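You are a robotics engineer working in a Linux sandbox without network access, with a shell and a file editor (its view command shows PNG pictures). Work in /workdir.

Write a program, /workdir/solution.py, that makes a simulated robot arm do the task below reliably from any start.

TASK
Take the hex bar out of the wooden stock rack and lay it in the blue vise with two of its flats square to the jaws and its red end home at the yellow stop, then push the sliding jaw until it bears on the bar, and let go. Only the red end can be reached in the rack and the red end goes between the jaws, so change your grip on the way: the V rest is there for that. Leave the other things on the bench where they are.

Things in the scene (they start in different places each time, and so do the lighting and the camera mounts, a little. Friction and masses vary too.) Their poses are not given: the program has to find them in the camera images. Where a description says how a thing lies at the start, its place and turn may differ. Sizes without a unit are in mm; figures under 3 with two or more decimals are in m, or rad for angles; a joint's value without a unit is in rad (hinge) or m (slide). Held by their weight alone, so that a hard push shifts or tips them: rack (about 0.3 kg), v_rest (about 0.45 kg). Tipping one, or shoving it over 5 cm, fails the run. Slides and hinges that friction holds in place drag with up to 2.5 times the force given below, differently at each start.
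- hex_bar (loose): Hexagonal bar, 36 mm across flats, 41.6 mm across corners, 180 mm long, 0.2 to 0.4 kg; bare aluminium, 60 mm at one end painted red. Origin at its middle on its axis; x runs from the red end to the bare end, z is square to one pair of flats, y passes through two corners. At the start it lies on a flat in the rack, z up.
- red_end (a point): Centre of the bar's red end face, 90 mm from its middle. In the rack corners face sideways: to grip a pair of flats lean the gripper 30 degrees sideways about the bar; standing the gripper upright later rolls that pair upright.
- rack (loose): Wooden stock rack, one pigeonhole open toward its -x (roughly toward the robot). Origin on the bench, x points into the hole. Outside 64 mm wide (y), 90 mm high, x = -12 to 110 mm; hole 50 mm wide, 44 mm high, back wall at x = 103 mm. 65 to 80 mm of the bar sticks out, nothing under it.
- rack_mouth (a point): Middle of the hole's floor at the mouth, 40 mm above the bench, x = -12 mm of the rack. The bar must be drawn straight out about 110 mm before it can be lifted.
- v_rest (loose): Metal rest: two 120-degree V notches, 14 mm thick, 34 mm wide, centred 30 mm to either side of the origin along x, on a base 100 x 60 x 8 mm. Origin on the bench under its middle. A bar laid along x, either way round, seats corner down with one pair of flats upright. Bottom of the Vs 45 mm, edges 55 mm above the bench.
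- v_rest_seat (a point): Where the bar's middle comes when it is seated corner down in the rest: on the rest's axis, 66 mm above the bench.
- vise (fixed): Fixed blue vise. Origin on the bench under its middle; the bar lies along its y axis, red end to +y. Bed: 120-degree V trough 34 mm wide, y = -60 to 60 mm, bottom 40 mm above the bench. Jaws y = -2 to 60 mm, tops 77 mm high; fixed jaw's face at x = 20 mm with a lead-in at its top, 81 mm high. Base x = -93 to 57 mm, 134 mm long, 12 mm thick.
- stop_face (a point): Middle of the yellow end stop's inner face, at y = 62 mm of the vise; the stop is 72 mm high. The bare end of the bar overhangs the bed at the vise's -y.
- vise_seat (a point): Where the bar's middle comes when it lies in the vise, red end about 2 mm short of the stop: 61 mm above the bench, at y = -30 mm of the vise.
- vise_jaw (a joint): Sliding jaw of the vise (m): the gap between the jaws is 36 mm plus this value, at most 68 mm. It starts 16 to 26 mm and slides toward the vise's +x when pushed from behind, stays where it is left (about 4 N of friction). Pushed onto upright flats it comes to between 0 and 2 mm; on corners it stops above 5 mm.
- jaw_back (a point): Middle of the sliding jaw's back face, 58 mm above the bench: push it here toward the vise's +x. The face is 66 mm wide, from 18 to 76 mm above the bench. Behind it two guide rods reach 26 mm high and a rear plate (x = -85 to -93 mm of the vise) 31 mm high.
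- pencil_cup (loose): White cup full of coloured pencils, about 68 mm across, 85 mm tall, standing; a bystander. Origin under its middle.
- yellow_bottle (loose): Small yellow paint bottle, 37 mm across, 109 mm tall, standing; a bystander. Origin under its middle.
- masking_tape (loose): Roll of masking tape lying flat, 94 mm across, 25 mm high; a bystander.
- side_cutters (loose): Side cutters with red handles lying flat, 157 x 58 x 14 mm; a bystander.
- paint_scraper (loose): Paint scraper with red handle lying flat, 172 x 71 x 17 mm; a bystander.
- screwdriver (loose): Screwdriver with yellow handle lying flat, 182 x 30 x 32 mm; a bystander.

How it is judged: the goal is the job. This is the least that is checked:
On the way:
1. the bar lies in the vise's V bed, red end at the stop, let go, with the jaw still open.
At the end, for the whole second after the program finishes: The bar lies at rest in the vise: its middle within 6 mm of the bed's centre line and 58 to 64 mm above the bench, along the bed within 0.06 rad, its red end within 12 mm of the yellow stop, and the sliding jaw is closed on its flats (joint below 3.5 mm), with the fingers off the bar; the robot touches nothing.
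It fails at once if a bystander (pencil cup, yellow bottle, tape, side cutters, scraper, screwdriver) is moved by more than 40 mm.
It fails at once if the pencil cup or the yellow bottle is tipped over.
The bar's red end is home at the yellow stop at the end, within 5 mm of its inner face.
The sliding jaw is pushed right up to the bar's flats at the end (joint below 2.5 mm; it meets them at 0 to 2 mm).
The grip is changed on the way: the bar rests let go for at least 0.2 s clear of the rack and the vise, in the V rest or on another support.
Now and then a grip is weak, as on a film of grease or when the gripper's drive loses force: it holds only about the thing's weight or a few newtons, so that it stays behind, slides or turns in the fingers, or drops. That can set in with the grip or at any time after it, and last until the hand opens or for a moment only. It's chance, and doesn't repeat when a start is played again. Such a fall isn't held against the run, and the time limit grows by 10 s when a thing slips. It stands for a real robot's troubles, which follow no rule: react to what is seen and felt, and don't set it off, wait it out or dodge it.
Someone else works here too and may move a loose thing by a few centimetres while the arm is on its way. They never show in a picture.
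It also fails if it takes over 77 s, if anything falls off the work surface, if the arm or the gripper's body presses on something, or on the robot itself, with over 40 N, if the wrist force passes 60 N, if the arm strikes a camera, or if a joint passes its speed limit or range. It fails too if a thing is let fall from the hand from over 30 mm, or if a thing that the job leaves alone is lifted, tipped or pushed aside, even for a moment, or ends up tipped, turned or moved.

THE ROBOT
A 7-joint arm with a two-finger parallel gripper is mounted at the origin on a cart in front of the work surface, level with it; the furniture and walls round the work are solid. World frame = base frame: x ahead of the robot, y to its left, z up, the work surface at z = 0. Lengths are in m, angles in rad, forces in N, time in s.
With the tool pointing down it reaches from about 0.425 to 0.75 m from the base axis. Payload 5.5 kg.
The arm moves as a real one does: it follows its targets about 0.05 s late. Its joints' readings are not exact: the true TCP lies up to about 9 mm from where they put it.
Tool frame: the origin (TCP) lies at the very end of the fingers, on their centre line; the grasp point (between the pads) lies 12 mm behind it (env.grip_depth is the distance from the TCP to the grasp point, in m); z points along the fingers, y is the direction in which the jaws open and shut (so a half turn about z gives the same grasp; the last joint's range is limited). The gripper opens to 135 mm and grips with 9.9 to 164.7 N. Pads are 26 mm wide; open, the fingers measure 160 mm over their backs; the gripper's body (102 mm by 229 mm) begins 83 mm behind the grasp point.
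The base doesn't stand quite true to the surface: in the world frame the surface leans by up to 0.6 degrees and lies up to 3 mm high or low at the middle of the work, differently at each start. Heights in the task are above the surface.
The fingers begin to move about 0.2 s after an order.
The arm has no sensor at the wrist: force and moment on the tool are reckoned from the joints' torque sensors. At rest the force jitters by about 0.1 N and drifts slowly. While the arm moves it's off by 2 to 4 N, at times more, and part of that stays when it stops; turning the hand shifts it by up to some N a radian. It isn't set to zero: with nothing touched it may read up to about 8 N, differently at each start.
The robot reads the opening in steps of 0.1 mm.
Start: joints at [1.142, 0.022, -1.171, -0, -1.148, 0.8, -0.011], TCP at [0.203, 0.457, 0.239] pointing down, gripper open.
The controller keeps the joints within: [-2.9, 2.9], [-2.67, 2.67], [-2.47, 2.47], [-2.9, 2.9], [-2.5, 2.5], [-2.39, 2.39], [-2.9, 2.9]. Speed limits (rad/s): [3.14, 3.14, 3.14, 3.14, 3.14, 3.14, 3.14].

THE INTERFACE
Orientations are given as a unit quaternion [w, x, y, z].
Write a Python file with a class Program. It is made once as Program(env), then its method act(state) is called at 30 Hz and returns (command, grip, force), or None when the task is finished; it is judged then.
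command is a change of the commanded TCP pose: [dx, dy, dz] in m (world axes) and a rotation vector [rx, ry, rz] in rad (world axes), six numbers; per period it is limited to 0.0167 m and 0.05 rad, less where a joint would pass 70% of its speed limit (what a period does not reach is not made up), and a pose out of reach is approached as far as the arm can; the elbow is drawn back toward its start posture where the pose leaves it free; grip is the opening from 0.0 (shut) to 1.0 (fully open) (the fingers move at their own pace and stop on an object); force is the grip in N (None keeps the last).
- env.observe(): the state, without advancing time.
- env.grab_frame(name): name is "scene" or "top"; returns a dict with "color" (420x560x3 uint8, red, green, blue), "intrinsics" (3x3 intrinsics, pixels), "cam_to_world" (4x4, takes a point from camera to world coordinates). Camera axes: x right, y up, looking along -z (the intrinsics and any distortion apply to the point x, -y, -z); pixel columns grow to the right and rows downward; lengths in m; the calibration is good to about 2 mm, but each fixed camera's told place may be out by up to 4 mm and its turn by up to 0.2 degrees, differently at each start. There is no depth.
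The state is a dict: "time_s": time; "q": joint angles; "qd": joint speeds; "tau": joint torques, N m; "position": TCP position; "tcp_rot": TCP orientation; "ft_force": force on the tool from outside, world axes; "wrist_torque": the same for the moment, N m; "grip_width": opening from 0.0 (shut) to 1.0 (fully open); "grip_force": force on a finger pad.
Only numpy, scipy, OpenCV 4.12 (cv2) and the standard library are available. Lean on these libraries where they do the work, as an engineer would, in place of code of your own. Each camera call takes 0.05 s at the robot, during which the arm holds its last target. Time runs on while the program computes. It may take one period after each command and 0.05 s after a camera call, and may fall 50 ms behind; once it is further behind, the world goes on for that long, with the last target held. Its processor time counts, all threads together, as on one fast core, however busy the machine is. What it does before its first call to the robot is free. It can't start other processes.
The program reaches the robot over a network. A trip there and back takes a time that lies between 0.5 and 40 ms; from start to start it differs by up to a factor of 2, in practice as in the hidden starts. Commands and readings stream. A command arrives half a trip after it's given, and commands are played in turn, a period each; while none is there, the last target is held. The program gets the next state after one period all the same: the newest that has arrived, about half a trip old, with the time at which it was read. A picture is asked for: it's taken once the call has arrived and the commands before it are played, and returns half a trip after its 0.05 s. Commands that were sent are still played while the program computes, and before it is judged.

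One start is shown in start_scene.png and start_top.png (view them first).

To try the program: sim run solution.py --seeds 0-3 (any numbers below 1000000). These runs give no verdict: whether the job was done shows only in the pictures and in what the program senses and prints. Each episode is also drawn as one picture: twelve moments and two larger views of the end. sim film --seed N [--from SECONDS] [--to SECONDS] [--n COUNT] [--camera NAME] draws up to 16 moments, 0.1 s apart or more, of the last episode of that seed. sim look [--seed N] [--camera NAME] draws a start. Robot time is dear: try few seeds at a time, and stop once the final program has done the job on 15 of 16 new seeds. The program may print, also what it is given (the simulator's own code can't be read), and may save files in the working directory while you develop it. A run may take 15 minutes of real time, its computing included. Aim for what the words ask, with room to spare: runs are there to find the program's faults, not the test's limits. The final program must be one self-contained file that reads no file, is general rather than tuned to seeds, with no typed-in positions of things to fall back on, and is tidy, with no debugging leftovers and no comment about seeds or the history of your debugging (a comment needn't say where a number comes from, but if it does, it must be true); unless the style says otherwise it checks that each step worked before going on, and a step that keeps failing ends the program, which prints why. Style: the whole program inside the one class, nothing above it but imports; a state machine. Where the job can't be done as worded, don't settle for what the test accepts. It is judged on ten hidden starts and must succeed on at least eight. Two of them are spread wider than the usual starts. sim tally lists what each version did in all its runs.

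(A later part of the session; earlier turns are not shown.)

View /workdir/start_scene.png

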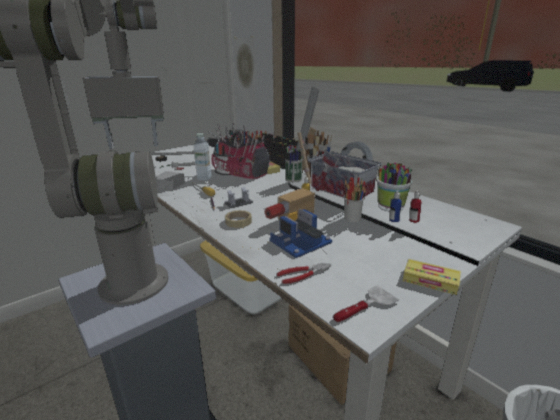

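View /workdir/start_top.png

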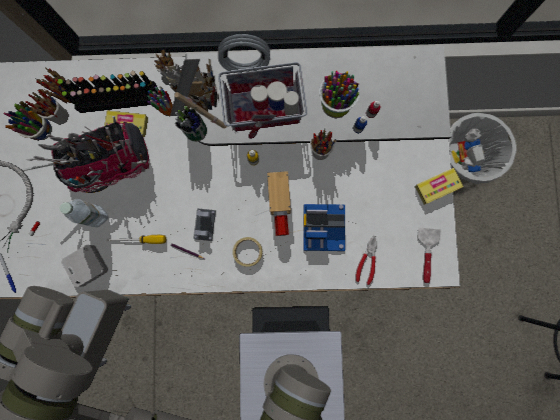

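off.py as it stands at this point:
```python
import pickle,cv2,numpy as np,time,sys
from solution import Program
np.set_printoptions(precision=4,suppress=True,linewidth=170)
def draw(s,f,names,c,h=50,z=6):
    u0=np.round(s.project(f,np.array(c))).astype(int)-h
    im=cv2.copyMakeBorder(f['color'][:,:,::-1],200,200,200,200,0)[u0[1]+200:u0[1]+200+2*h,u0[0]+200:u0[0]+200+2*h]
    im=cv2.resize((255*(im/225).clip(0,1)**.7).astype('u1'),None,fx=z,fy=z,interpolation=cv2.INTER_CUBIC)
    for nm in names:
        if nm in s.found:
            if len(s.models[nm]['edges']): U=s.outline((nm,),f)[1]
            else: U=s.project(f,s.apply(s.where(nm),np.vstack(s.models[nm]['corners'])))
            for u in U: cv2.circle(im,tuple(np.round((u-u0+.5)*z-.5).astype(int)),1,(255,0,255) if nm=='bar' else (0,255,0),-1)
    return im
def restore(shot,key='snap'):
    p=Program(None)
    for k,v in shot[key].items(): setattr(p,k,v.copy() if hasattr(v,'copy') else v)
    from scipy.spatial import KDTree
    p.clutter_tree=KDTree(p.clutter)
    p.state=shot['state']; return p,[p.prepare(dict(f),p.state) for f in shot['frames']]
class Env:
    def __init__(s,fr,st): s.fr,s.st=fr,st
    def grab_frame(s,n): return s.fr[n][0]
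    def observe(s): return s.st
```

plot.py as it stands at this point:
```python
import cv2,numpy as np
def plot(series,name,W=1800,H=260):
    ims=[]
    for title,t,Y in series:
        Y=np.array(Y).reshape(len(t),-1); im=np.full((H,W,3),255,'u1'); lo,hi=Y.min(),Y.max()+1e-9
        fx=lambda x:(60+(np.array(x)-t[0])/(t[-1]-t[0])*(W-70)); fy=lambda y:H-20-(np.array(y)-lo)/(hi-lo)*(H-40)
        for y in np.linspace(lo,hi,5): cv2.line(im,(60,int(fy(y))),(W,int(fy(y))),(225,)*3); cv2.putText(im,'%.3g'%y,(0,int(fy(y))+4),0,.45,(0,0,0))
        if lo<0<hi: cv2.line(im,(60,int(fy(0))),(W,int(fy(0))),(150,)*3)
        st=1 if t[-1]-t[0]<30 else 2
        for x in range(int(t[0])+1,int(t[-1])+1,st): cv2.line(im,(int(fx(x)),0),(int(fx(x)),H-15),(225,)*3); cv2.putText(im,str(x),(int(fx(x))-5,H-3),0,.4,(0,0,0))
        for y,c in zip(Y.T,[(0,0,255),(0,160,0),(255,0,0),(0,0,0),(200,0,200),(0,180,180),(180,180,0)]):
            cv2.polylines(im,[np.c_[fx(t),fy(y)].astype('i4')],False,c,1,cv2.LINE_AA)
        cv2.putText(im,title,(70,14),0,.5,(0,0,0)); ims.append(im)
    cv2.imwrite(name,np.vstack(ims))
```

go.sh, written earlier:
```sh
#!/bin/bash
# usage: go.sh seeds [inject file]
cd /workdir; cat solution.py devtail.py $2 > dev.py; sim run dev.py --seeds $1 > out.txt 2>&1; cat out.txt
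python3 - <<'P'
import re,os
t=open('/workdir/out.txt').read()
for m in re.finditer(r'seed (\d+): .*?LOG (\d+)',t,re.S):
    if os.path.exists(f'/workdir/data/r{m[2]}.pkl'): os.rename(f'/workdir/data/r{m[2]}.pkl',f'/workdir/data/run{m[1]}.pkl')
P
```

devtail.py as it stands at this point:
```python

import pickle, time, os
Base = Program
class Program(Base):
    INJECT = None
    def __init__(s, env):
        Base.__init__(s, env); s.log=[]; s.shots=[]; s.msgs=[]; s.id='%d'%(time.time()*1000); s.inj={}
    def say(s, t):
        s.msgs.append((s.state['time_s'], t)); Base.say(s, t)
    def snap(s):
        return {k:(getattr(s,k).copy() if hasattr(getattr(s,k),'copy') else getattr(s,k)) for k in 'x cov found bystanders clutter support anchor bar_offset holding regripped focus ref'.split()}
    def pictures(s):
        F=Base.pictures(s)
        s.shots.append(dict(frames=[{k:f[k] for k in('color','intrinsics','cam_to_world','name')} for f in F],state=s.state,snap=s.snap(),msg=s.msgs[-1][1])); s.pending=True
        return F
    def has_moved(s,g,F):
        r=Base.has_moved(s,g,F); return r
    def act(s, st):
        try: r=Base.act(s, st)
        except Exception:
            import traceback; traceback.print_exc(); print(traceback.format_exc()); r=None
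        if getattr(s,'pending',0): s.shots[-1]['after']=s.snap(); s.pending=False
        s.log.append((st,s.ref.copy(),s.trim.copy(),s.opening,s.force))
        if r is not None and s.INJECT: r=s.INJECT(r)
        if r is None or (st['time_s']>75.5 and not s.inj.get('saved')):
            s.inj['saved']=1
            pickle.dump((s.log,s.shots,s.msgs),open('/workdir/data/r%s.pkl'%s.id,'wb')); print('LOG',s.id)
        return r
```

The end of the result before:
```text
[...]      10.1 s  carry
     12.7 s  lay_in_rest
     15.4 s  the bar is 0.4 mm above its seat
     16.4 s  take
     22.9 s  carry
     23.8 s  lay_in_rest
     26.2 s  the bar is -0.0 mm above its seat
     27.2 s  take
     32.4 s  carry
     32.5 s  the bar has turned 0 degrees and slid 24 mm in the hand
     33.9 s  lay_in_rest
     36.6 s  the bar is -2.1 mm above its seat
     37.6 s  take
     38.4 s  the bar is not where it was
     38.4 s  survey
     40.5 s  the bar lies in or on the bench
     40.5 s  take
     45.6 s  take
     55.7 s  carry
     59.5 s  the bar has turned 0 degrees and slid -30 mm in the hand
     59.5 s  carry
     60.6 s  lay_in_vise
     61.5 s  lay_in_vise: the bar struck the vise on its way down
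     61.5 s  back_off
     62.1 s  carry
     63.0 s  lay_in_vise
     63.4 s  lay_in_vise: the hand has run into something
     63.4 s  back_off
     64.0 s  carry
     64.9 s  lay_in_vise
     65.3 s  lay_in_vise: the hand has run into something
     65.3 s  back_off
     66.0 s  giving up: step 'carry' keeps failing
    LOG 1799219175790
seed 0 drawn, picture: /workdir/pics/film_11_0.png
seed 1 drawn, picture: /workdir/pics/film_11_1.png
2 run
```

```bash
cd /workdir; cat > show.py <<'E'
from off import *
log,shots,msgs=pickle.load(open(f'data/run{sys.argv[1]}.pkl','rb'))
idx=[int(a) for a in sys.argv[2].split(',')] if len(sys.argv)>2 else range(len(shots))
L=[]
for i in idx:
    sh=shots[i]; p,F=restore(sh,'after' if 'after' in sh else 'snap'); c=p.where('bar')[:3,3]+[0,0,.02]
    for f in F:
        im=draw(p,f,['hand','left','right','bar','rack','rest','vise','jaw'],c,50,4 if len(idx)<13 else 3); cv2.putText(im,f"{i} {p.state['time_s']:.1f} {sh['msg'][:12]}",(3,14),0,.5,(0,0,255),2); L.append(im)
n=4 if len(L)<=16 else 6
L+=[L[0]*0]*(-len(L)%n)
cv2.imwrite('z.png',np.vstack([np.hstack(L[i:i+n]) for i in range(0,len(L),n)]))
print([(i,round(s['state']['time_s'],1)) for i,s in enumerate(shots)])
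E
python3 show.py 1 1,2,3,4,5,6,7,8,9,10,11,12
```

View /workdir/z.png

View /workdir/pics/film_11_0.png

```text
Traceback (most recent call last):
  File "/workdir/show.py", line 2, in <module>
    log,shots,msgs=pickle.load(open(f'data/run{sys.argv[1]}.pkl','rb'))
                               ~~~~^^^^^^^^^^^^^^^^^^^^^^^^^^^^^^^^^^^
FileNotFoundError: [Errno 2] No such file or directory: 'data/run1.pkl'
```

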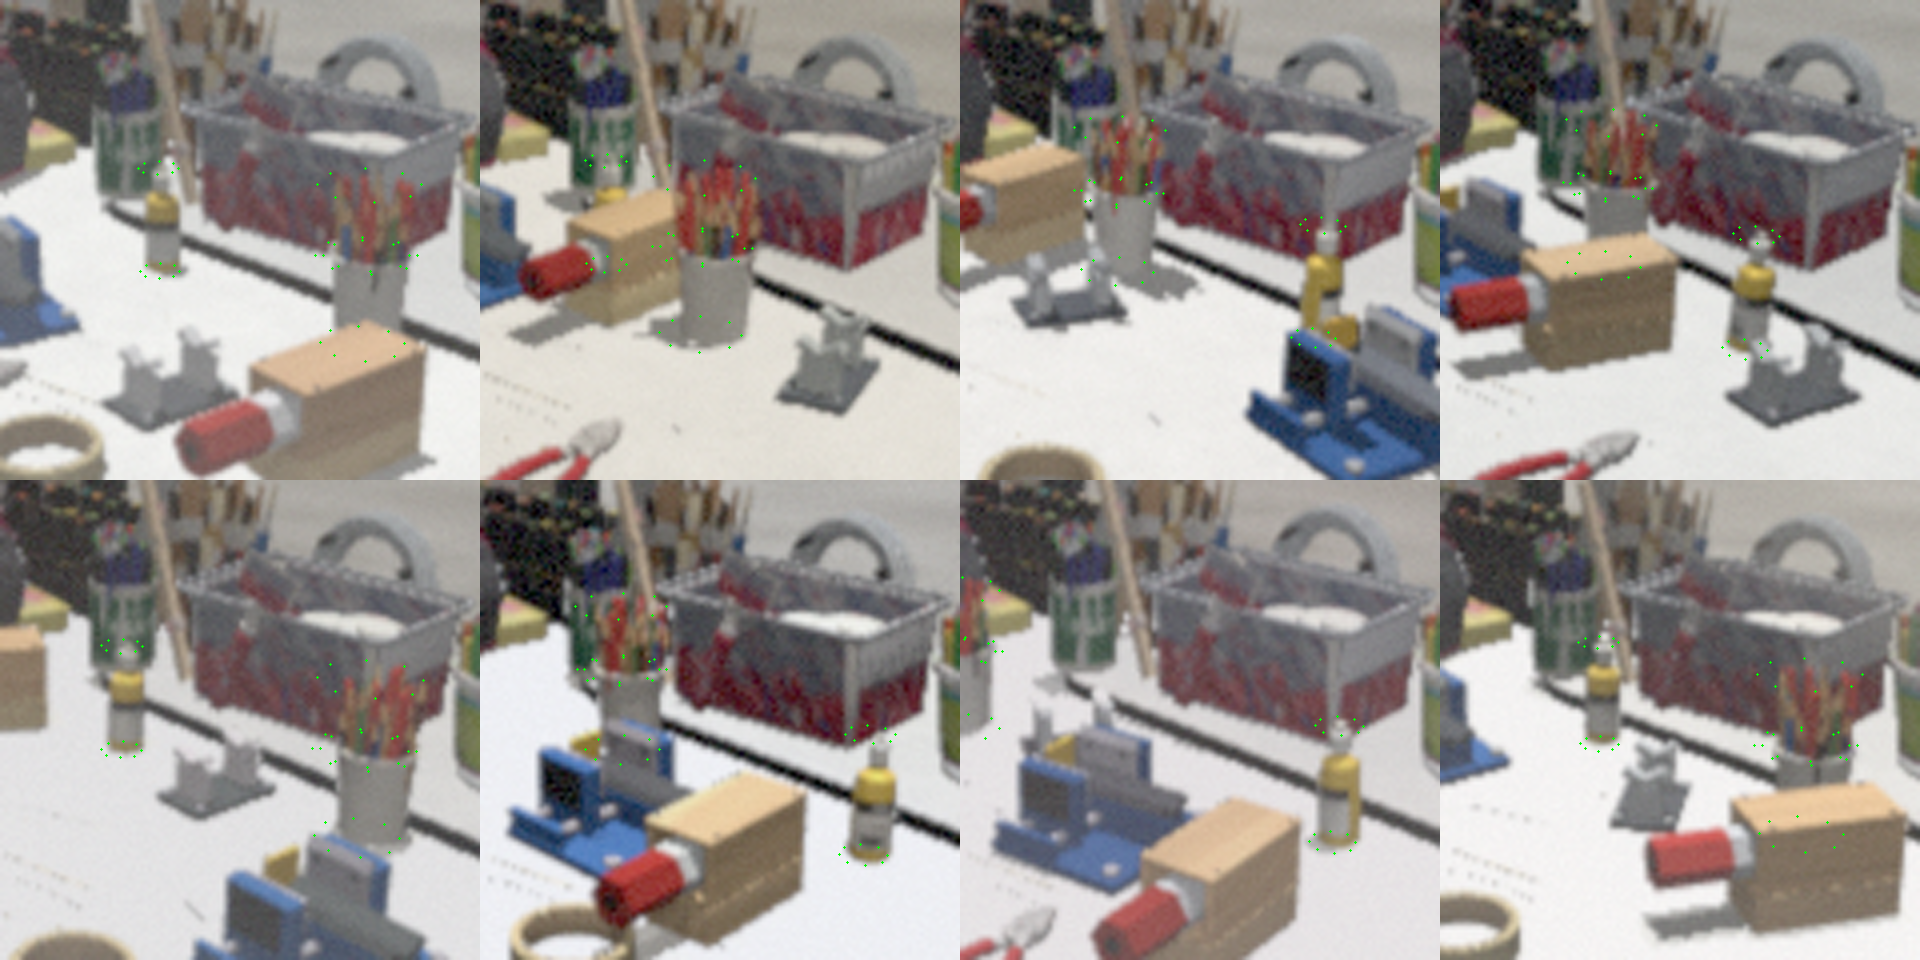

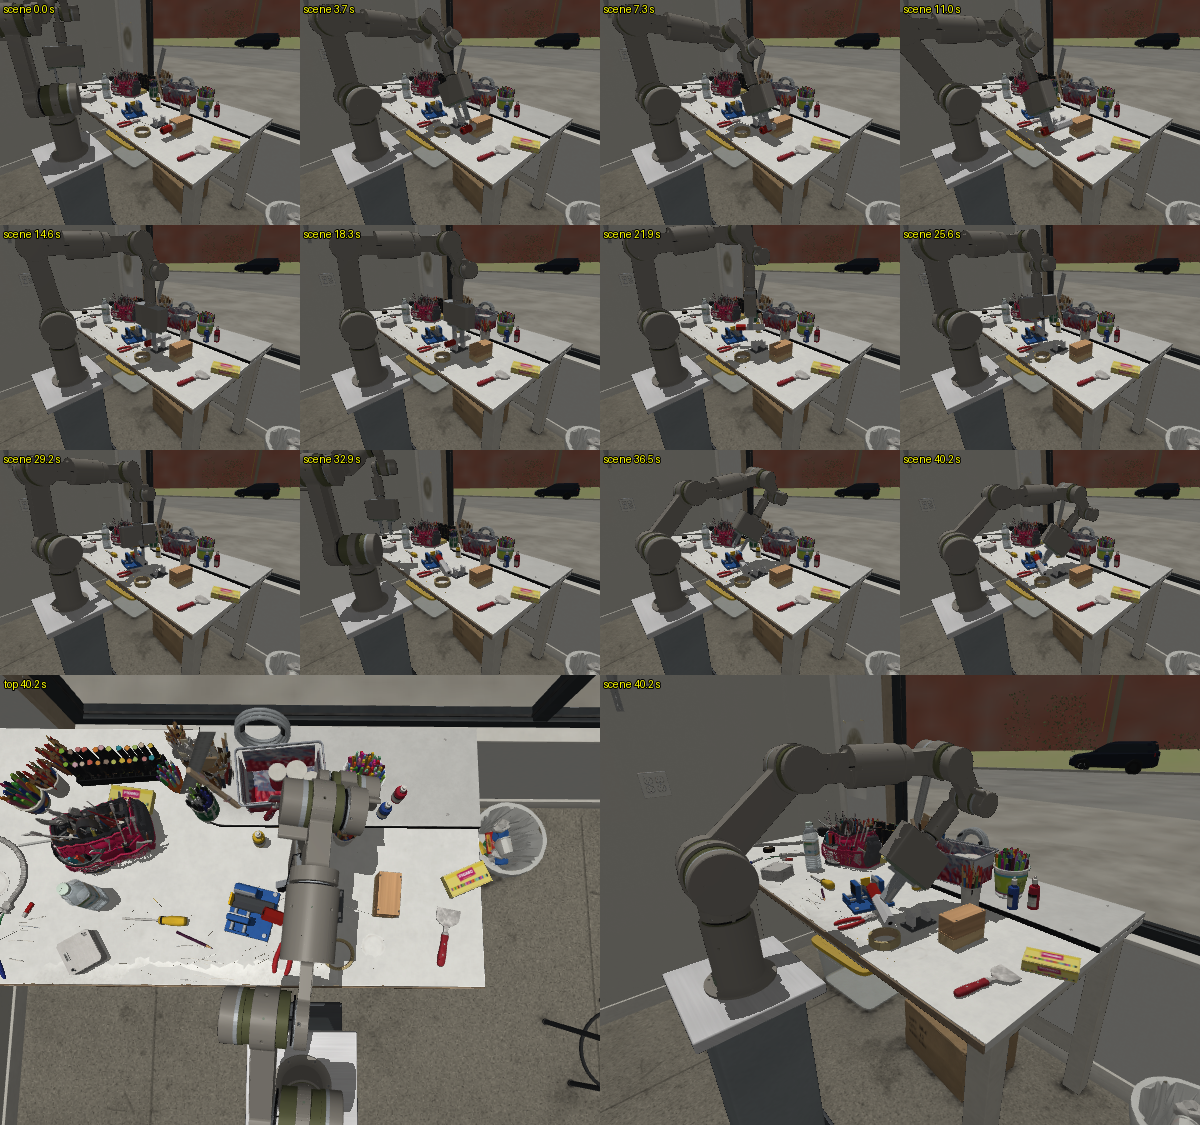

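```bash
cd /workdir; mv data/run0.pkl data/run1.pkl; python3 - <<'E'
s=open('devtail.py').read()
a=s.index("        if getattr(s,'pending'")
s=s[:a]+'''        if getattr(s,'pending',0):
            for sh in s.shots: sh['after']=s.snap(); pickle.dump(('shot',sh),s.out)
            s.shots=[]; s.pending=False
        pickle.dump(('log',(st,s.ref.copy(),s.trim.copy(),s.opening,s.force)),s.out); s.out.flush()
        if r is not None and s.INJECT: r=s.INJECT(r)
        return r
'''
s=s.replace("s.id='%d'%(time.time()*1000); s.inj={}","s.id=os.urandom(5).hex(); s.inj={}; s.out=open('/workdir/data/r%s.pkl'%s.id,'wb'); print('LOG',s.id)")
s=s.replace("Base.say(s, t)","Base.say(s, t); pickle.dump(('msg',s.msgs[-1]),s.out)")
open('devtail.py','w').write(s)
s=open('go.sh').read()
s=s[:s.index("import re,os")]+'''import re,os,pickle
t=open('/workdir/out.txt').read()
for m in re.finditer(r'seed (\\d+): .*?LOG (\\w+)',t,re.S):
    fn=f'/workdir/data/r{m[2]}.pkl'; D=dict(log=[],shot=[],msg=[]); f=open(fn,'rb')
    try:
        while 1: k,v=pickle.load(f); D[k].append(v)
    except Exception: pass
    pickle.dump((D['log'],D['shot'],D['msg']),open(f'/workdir/data/run{m[1]}.pkl','wb')); os.remove(fn)
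P
'''
open('go.sh','w').write(s)
E
python3 show.py 1 1,2,3,4,5,6,7,8,9,10,11,12; grep -c '' solution.py; grep -n "def " solution.py | awk '{print $3}' | sort | uniq -d
```

View /workdir/z.png

```text
[(0, 0.1), (1, 3.3), (2, 5.1), (3, 7.8), (4, 9.4), (5, 10.2), (6, 12.7), (7, 18.3), (8, 20.4), (9, 23.0), (10, 23.8), (11, 28.4), (12, 30.3), (13, 32.5), (14, 33.9), (15, 38.4), (16, 40.5), (17, 45.6), (18, 51.1), (19, 53.2), (20, 55.8), (21, 59.5), (22, 59.7), (23, 60.6), (24, 62.2), (25, 63.0), (26, 64.2), (27, 64.9)]
1219
```

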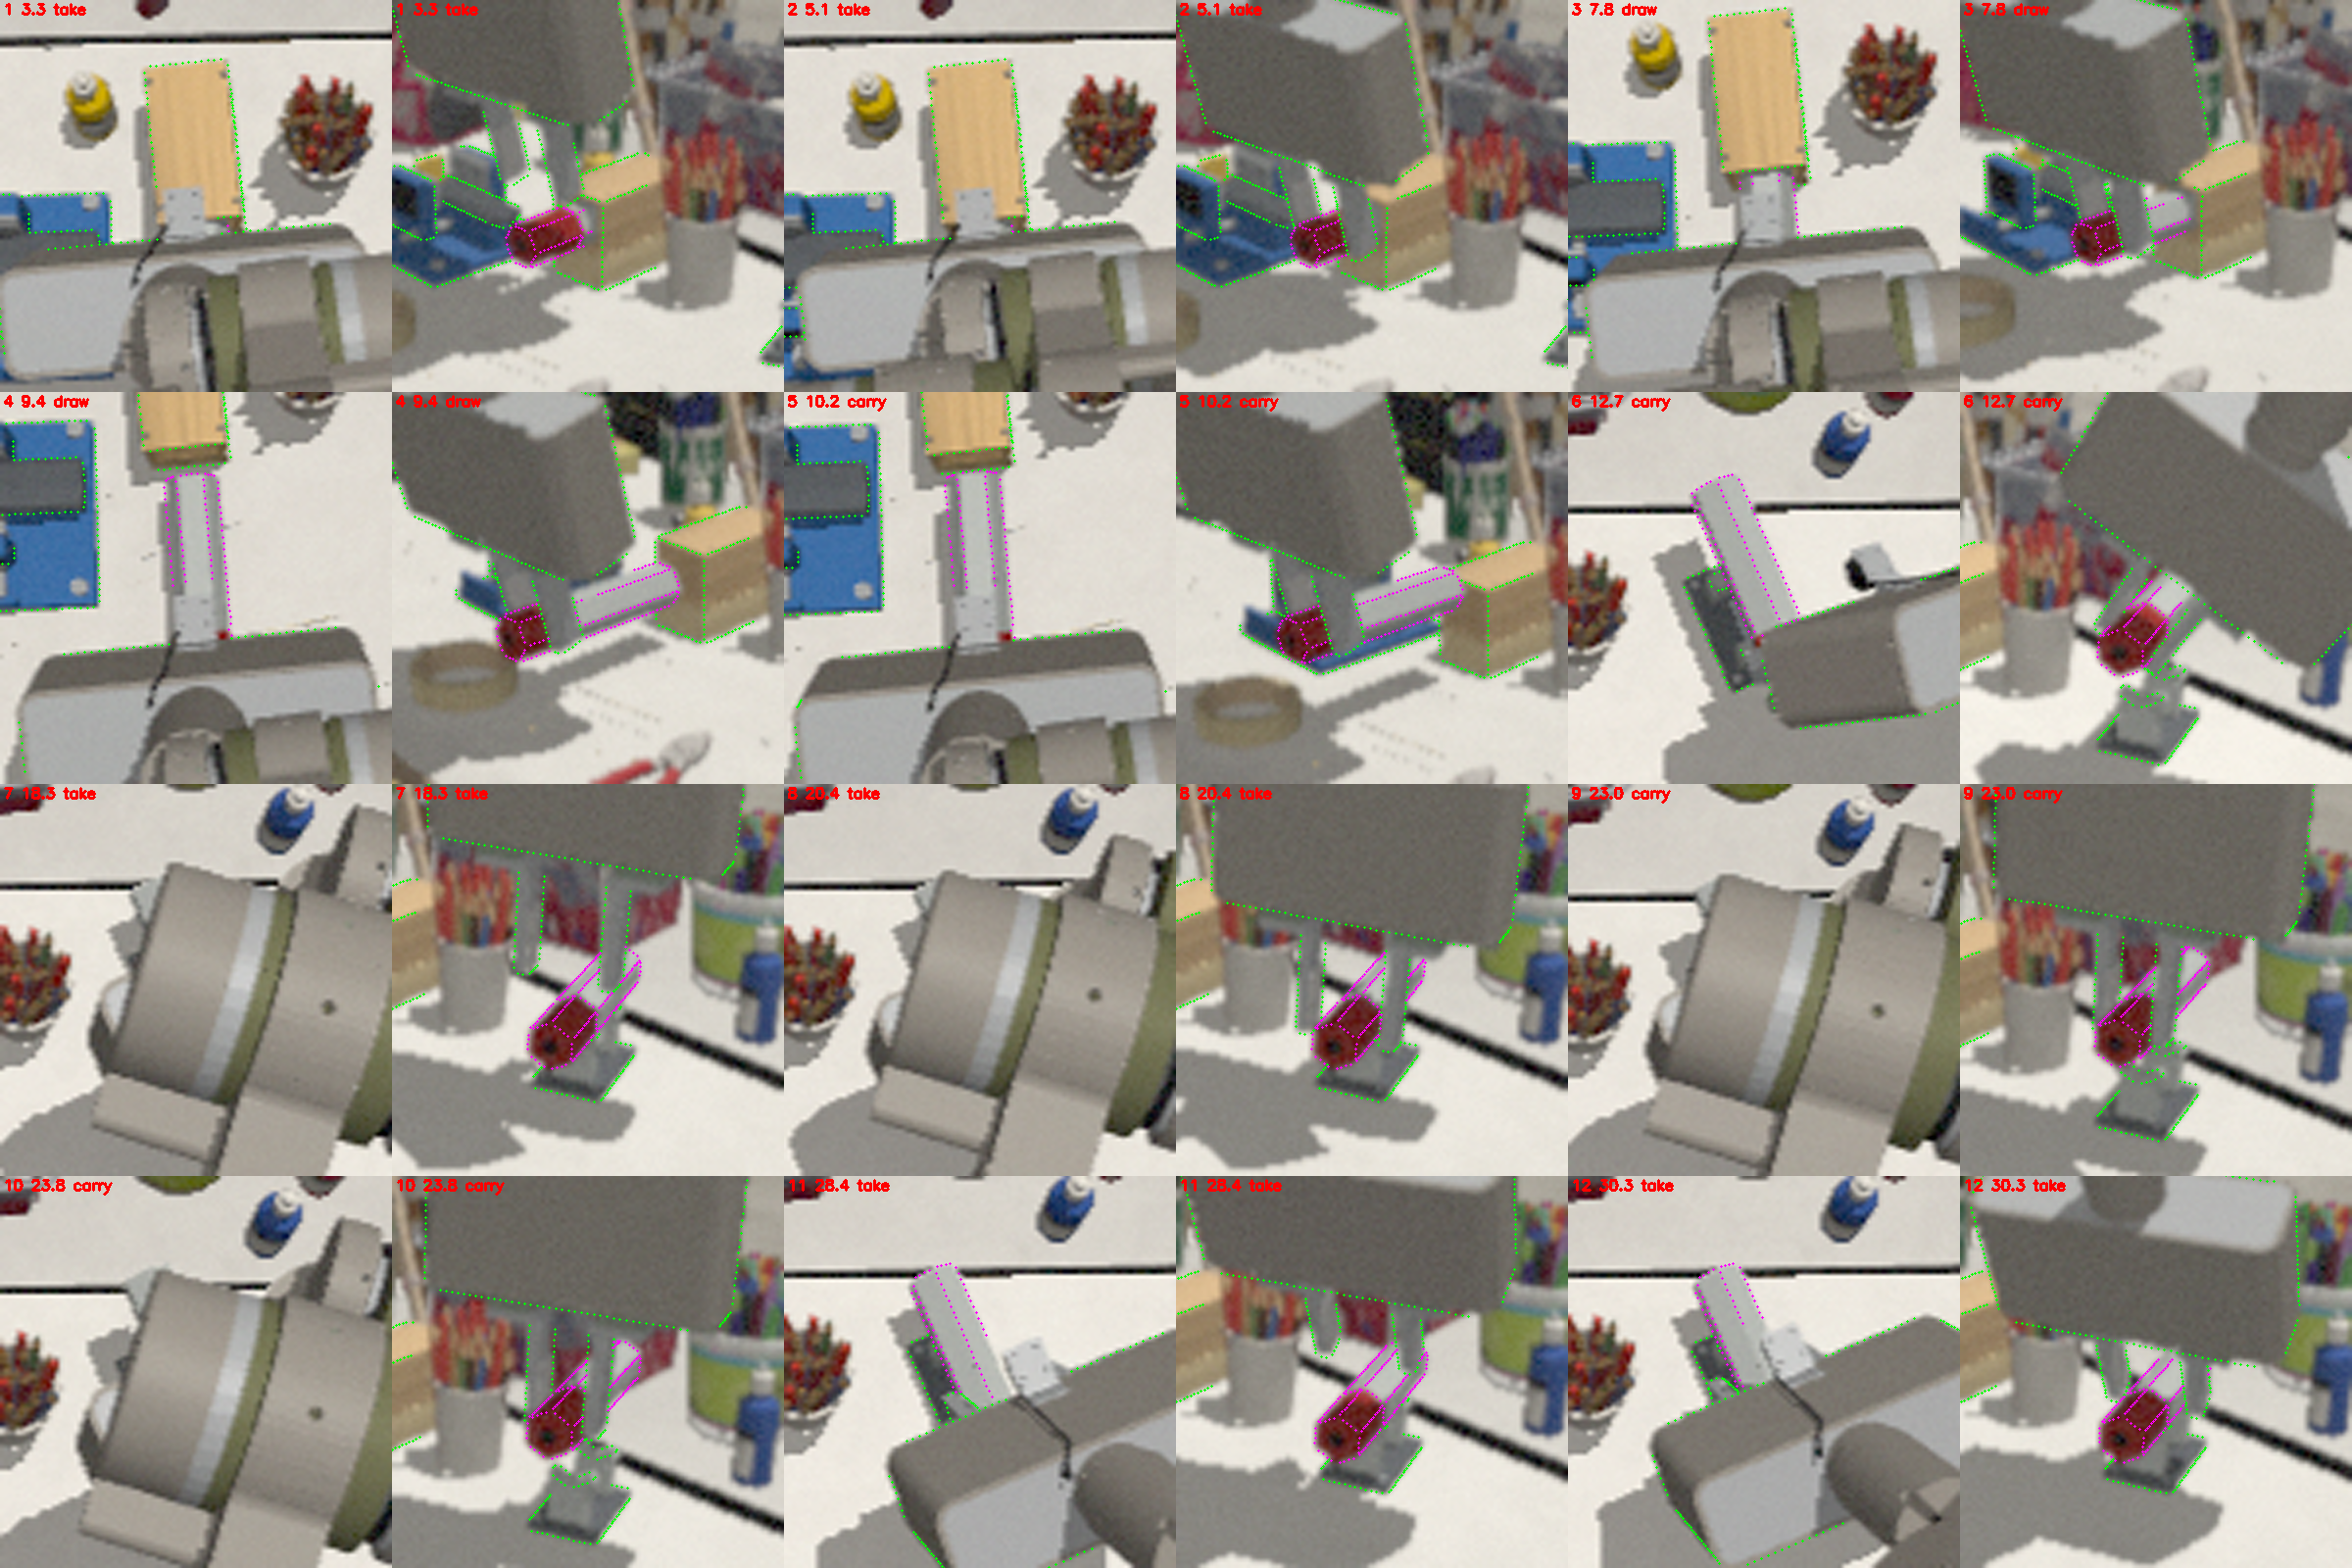

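```bash
cd /workdir; python3 show.py 1 13,14,15,16,17,18,19,20,21,23,24,27 >/dev/null; cat > tr.py <<'E'
from off import *; from plot import plot
log,shots,msgs=pickle.load(open(f'data/run{sys.argv[1]}.pkl','rb'))
a,b=(float(x) for x in sys.argv[2:4]) if len(sys.argv)>2 else (0,99)
log=[l for l in log if a<=l[0]['time_s']<=b]
g=lambda k:np.array([l[0][k] for l in log]); t=g('time_s'); ref=np.array([l[1] for l in log]); p=g('position')
E=[]
for i in range(len(t)):
    tr=ref[max(0,i-7):i+1,:3]; R=np.vstack([np.linspace(u,v,8) for u,v in zip(tr,np.vstack([tr[1:],tr[-1:]]))])-p[i]; E.append(R[np.linalg.norm(R,axis=1).argmin()])
plot([('err mm',t,np.clip(np.array(E)*1e3,-6,6)),('f',t,g('ft_force')),('v',t,np.clip(np.gradient(p,t,axis=0),-.12,.12)),('z',t,p[:,2]),('width mm, force',t,np.c_[g('grip_width')*135,g('grip_force')])],'p.png')
E
python3 tr.py 1 2 28; python3 - <<'E'
from off import *
log,shots,msgs=pickle.load(open(f'data/run1.pkl','rb'))
for i in (3,4,5,6,9,10,13):
    p,F=restore(shots[i],'after'); h=p.relative('hand','bar'); print(i,p.pivot(h),p.grip_point(h),h[:3,0],p.width(),p.fits_vise(h),p.plan_seat('vise',h)[0])
E
```

View /workdir/z.png

View /workdir/p.png

```text
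3 [-0.0004  0.     -0.0095] -0.05187569978913105 [-0.9646  0.      0.2638] 0.0395591151228174 False 1.3715307369151613
4 [-0.0004 -0.     -0.0095] -0.0517646676535613 [-0.9638 -0.0021  0.2665] 0.0395591151228174 False 1.372273175455694
5 [-0.0003 -0.     -0.0091] -0.052480856398289796 [-0.9638 -0.0022  0.2665] 0.0395591151228174 False 1.37206876878039
6 [-0.0003 -0.     -0.009 ] -0.052374858619366395 [-0.9655 -0.0017  0.2603] 0.0395591151228174 False 1.4398641867124014
9 [ 0.     -0.     -0.0077] -0.05184991854756283 [-1.     -0.0006  0.0089] 0.03556185261911808 False 0.5941198950836301
10 [ 0.      0.     -0.0079] -0.051444338239844 [-0.9998 -0.0006  0.0214] 0.03556185261911808 False 0.6100084772163603
13 [ 0.0032  0.     -0.0022] -0.023158990345178373 [-0.8765  0.0004  0.4814] 0.03542401598105948 False 1.3297415911860169
```

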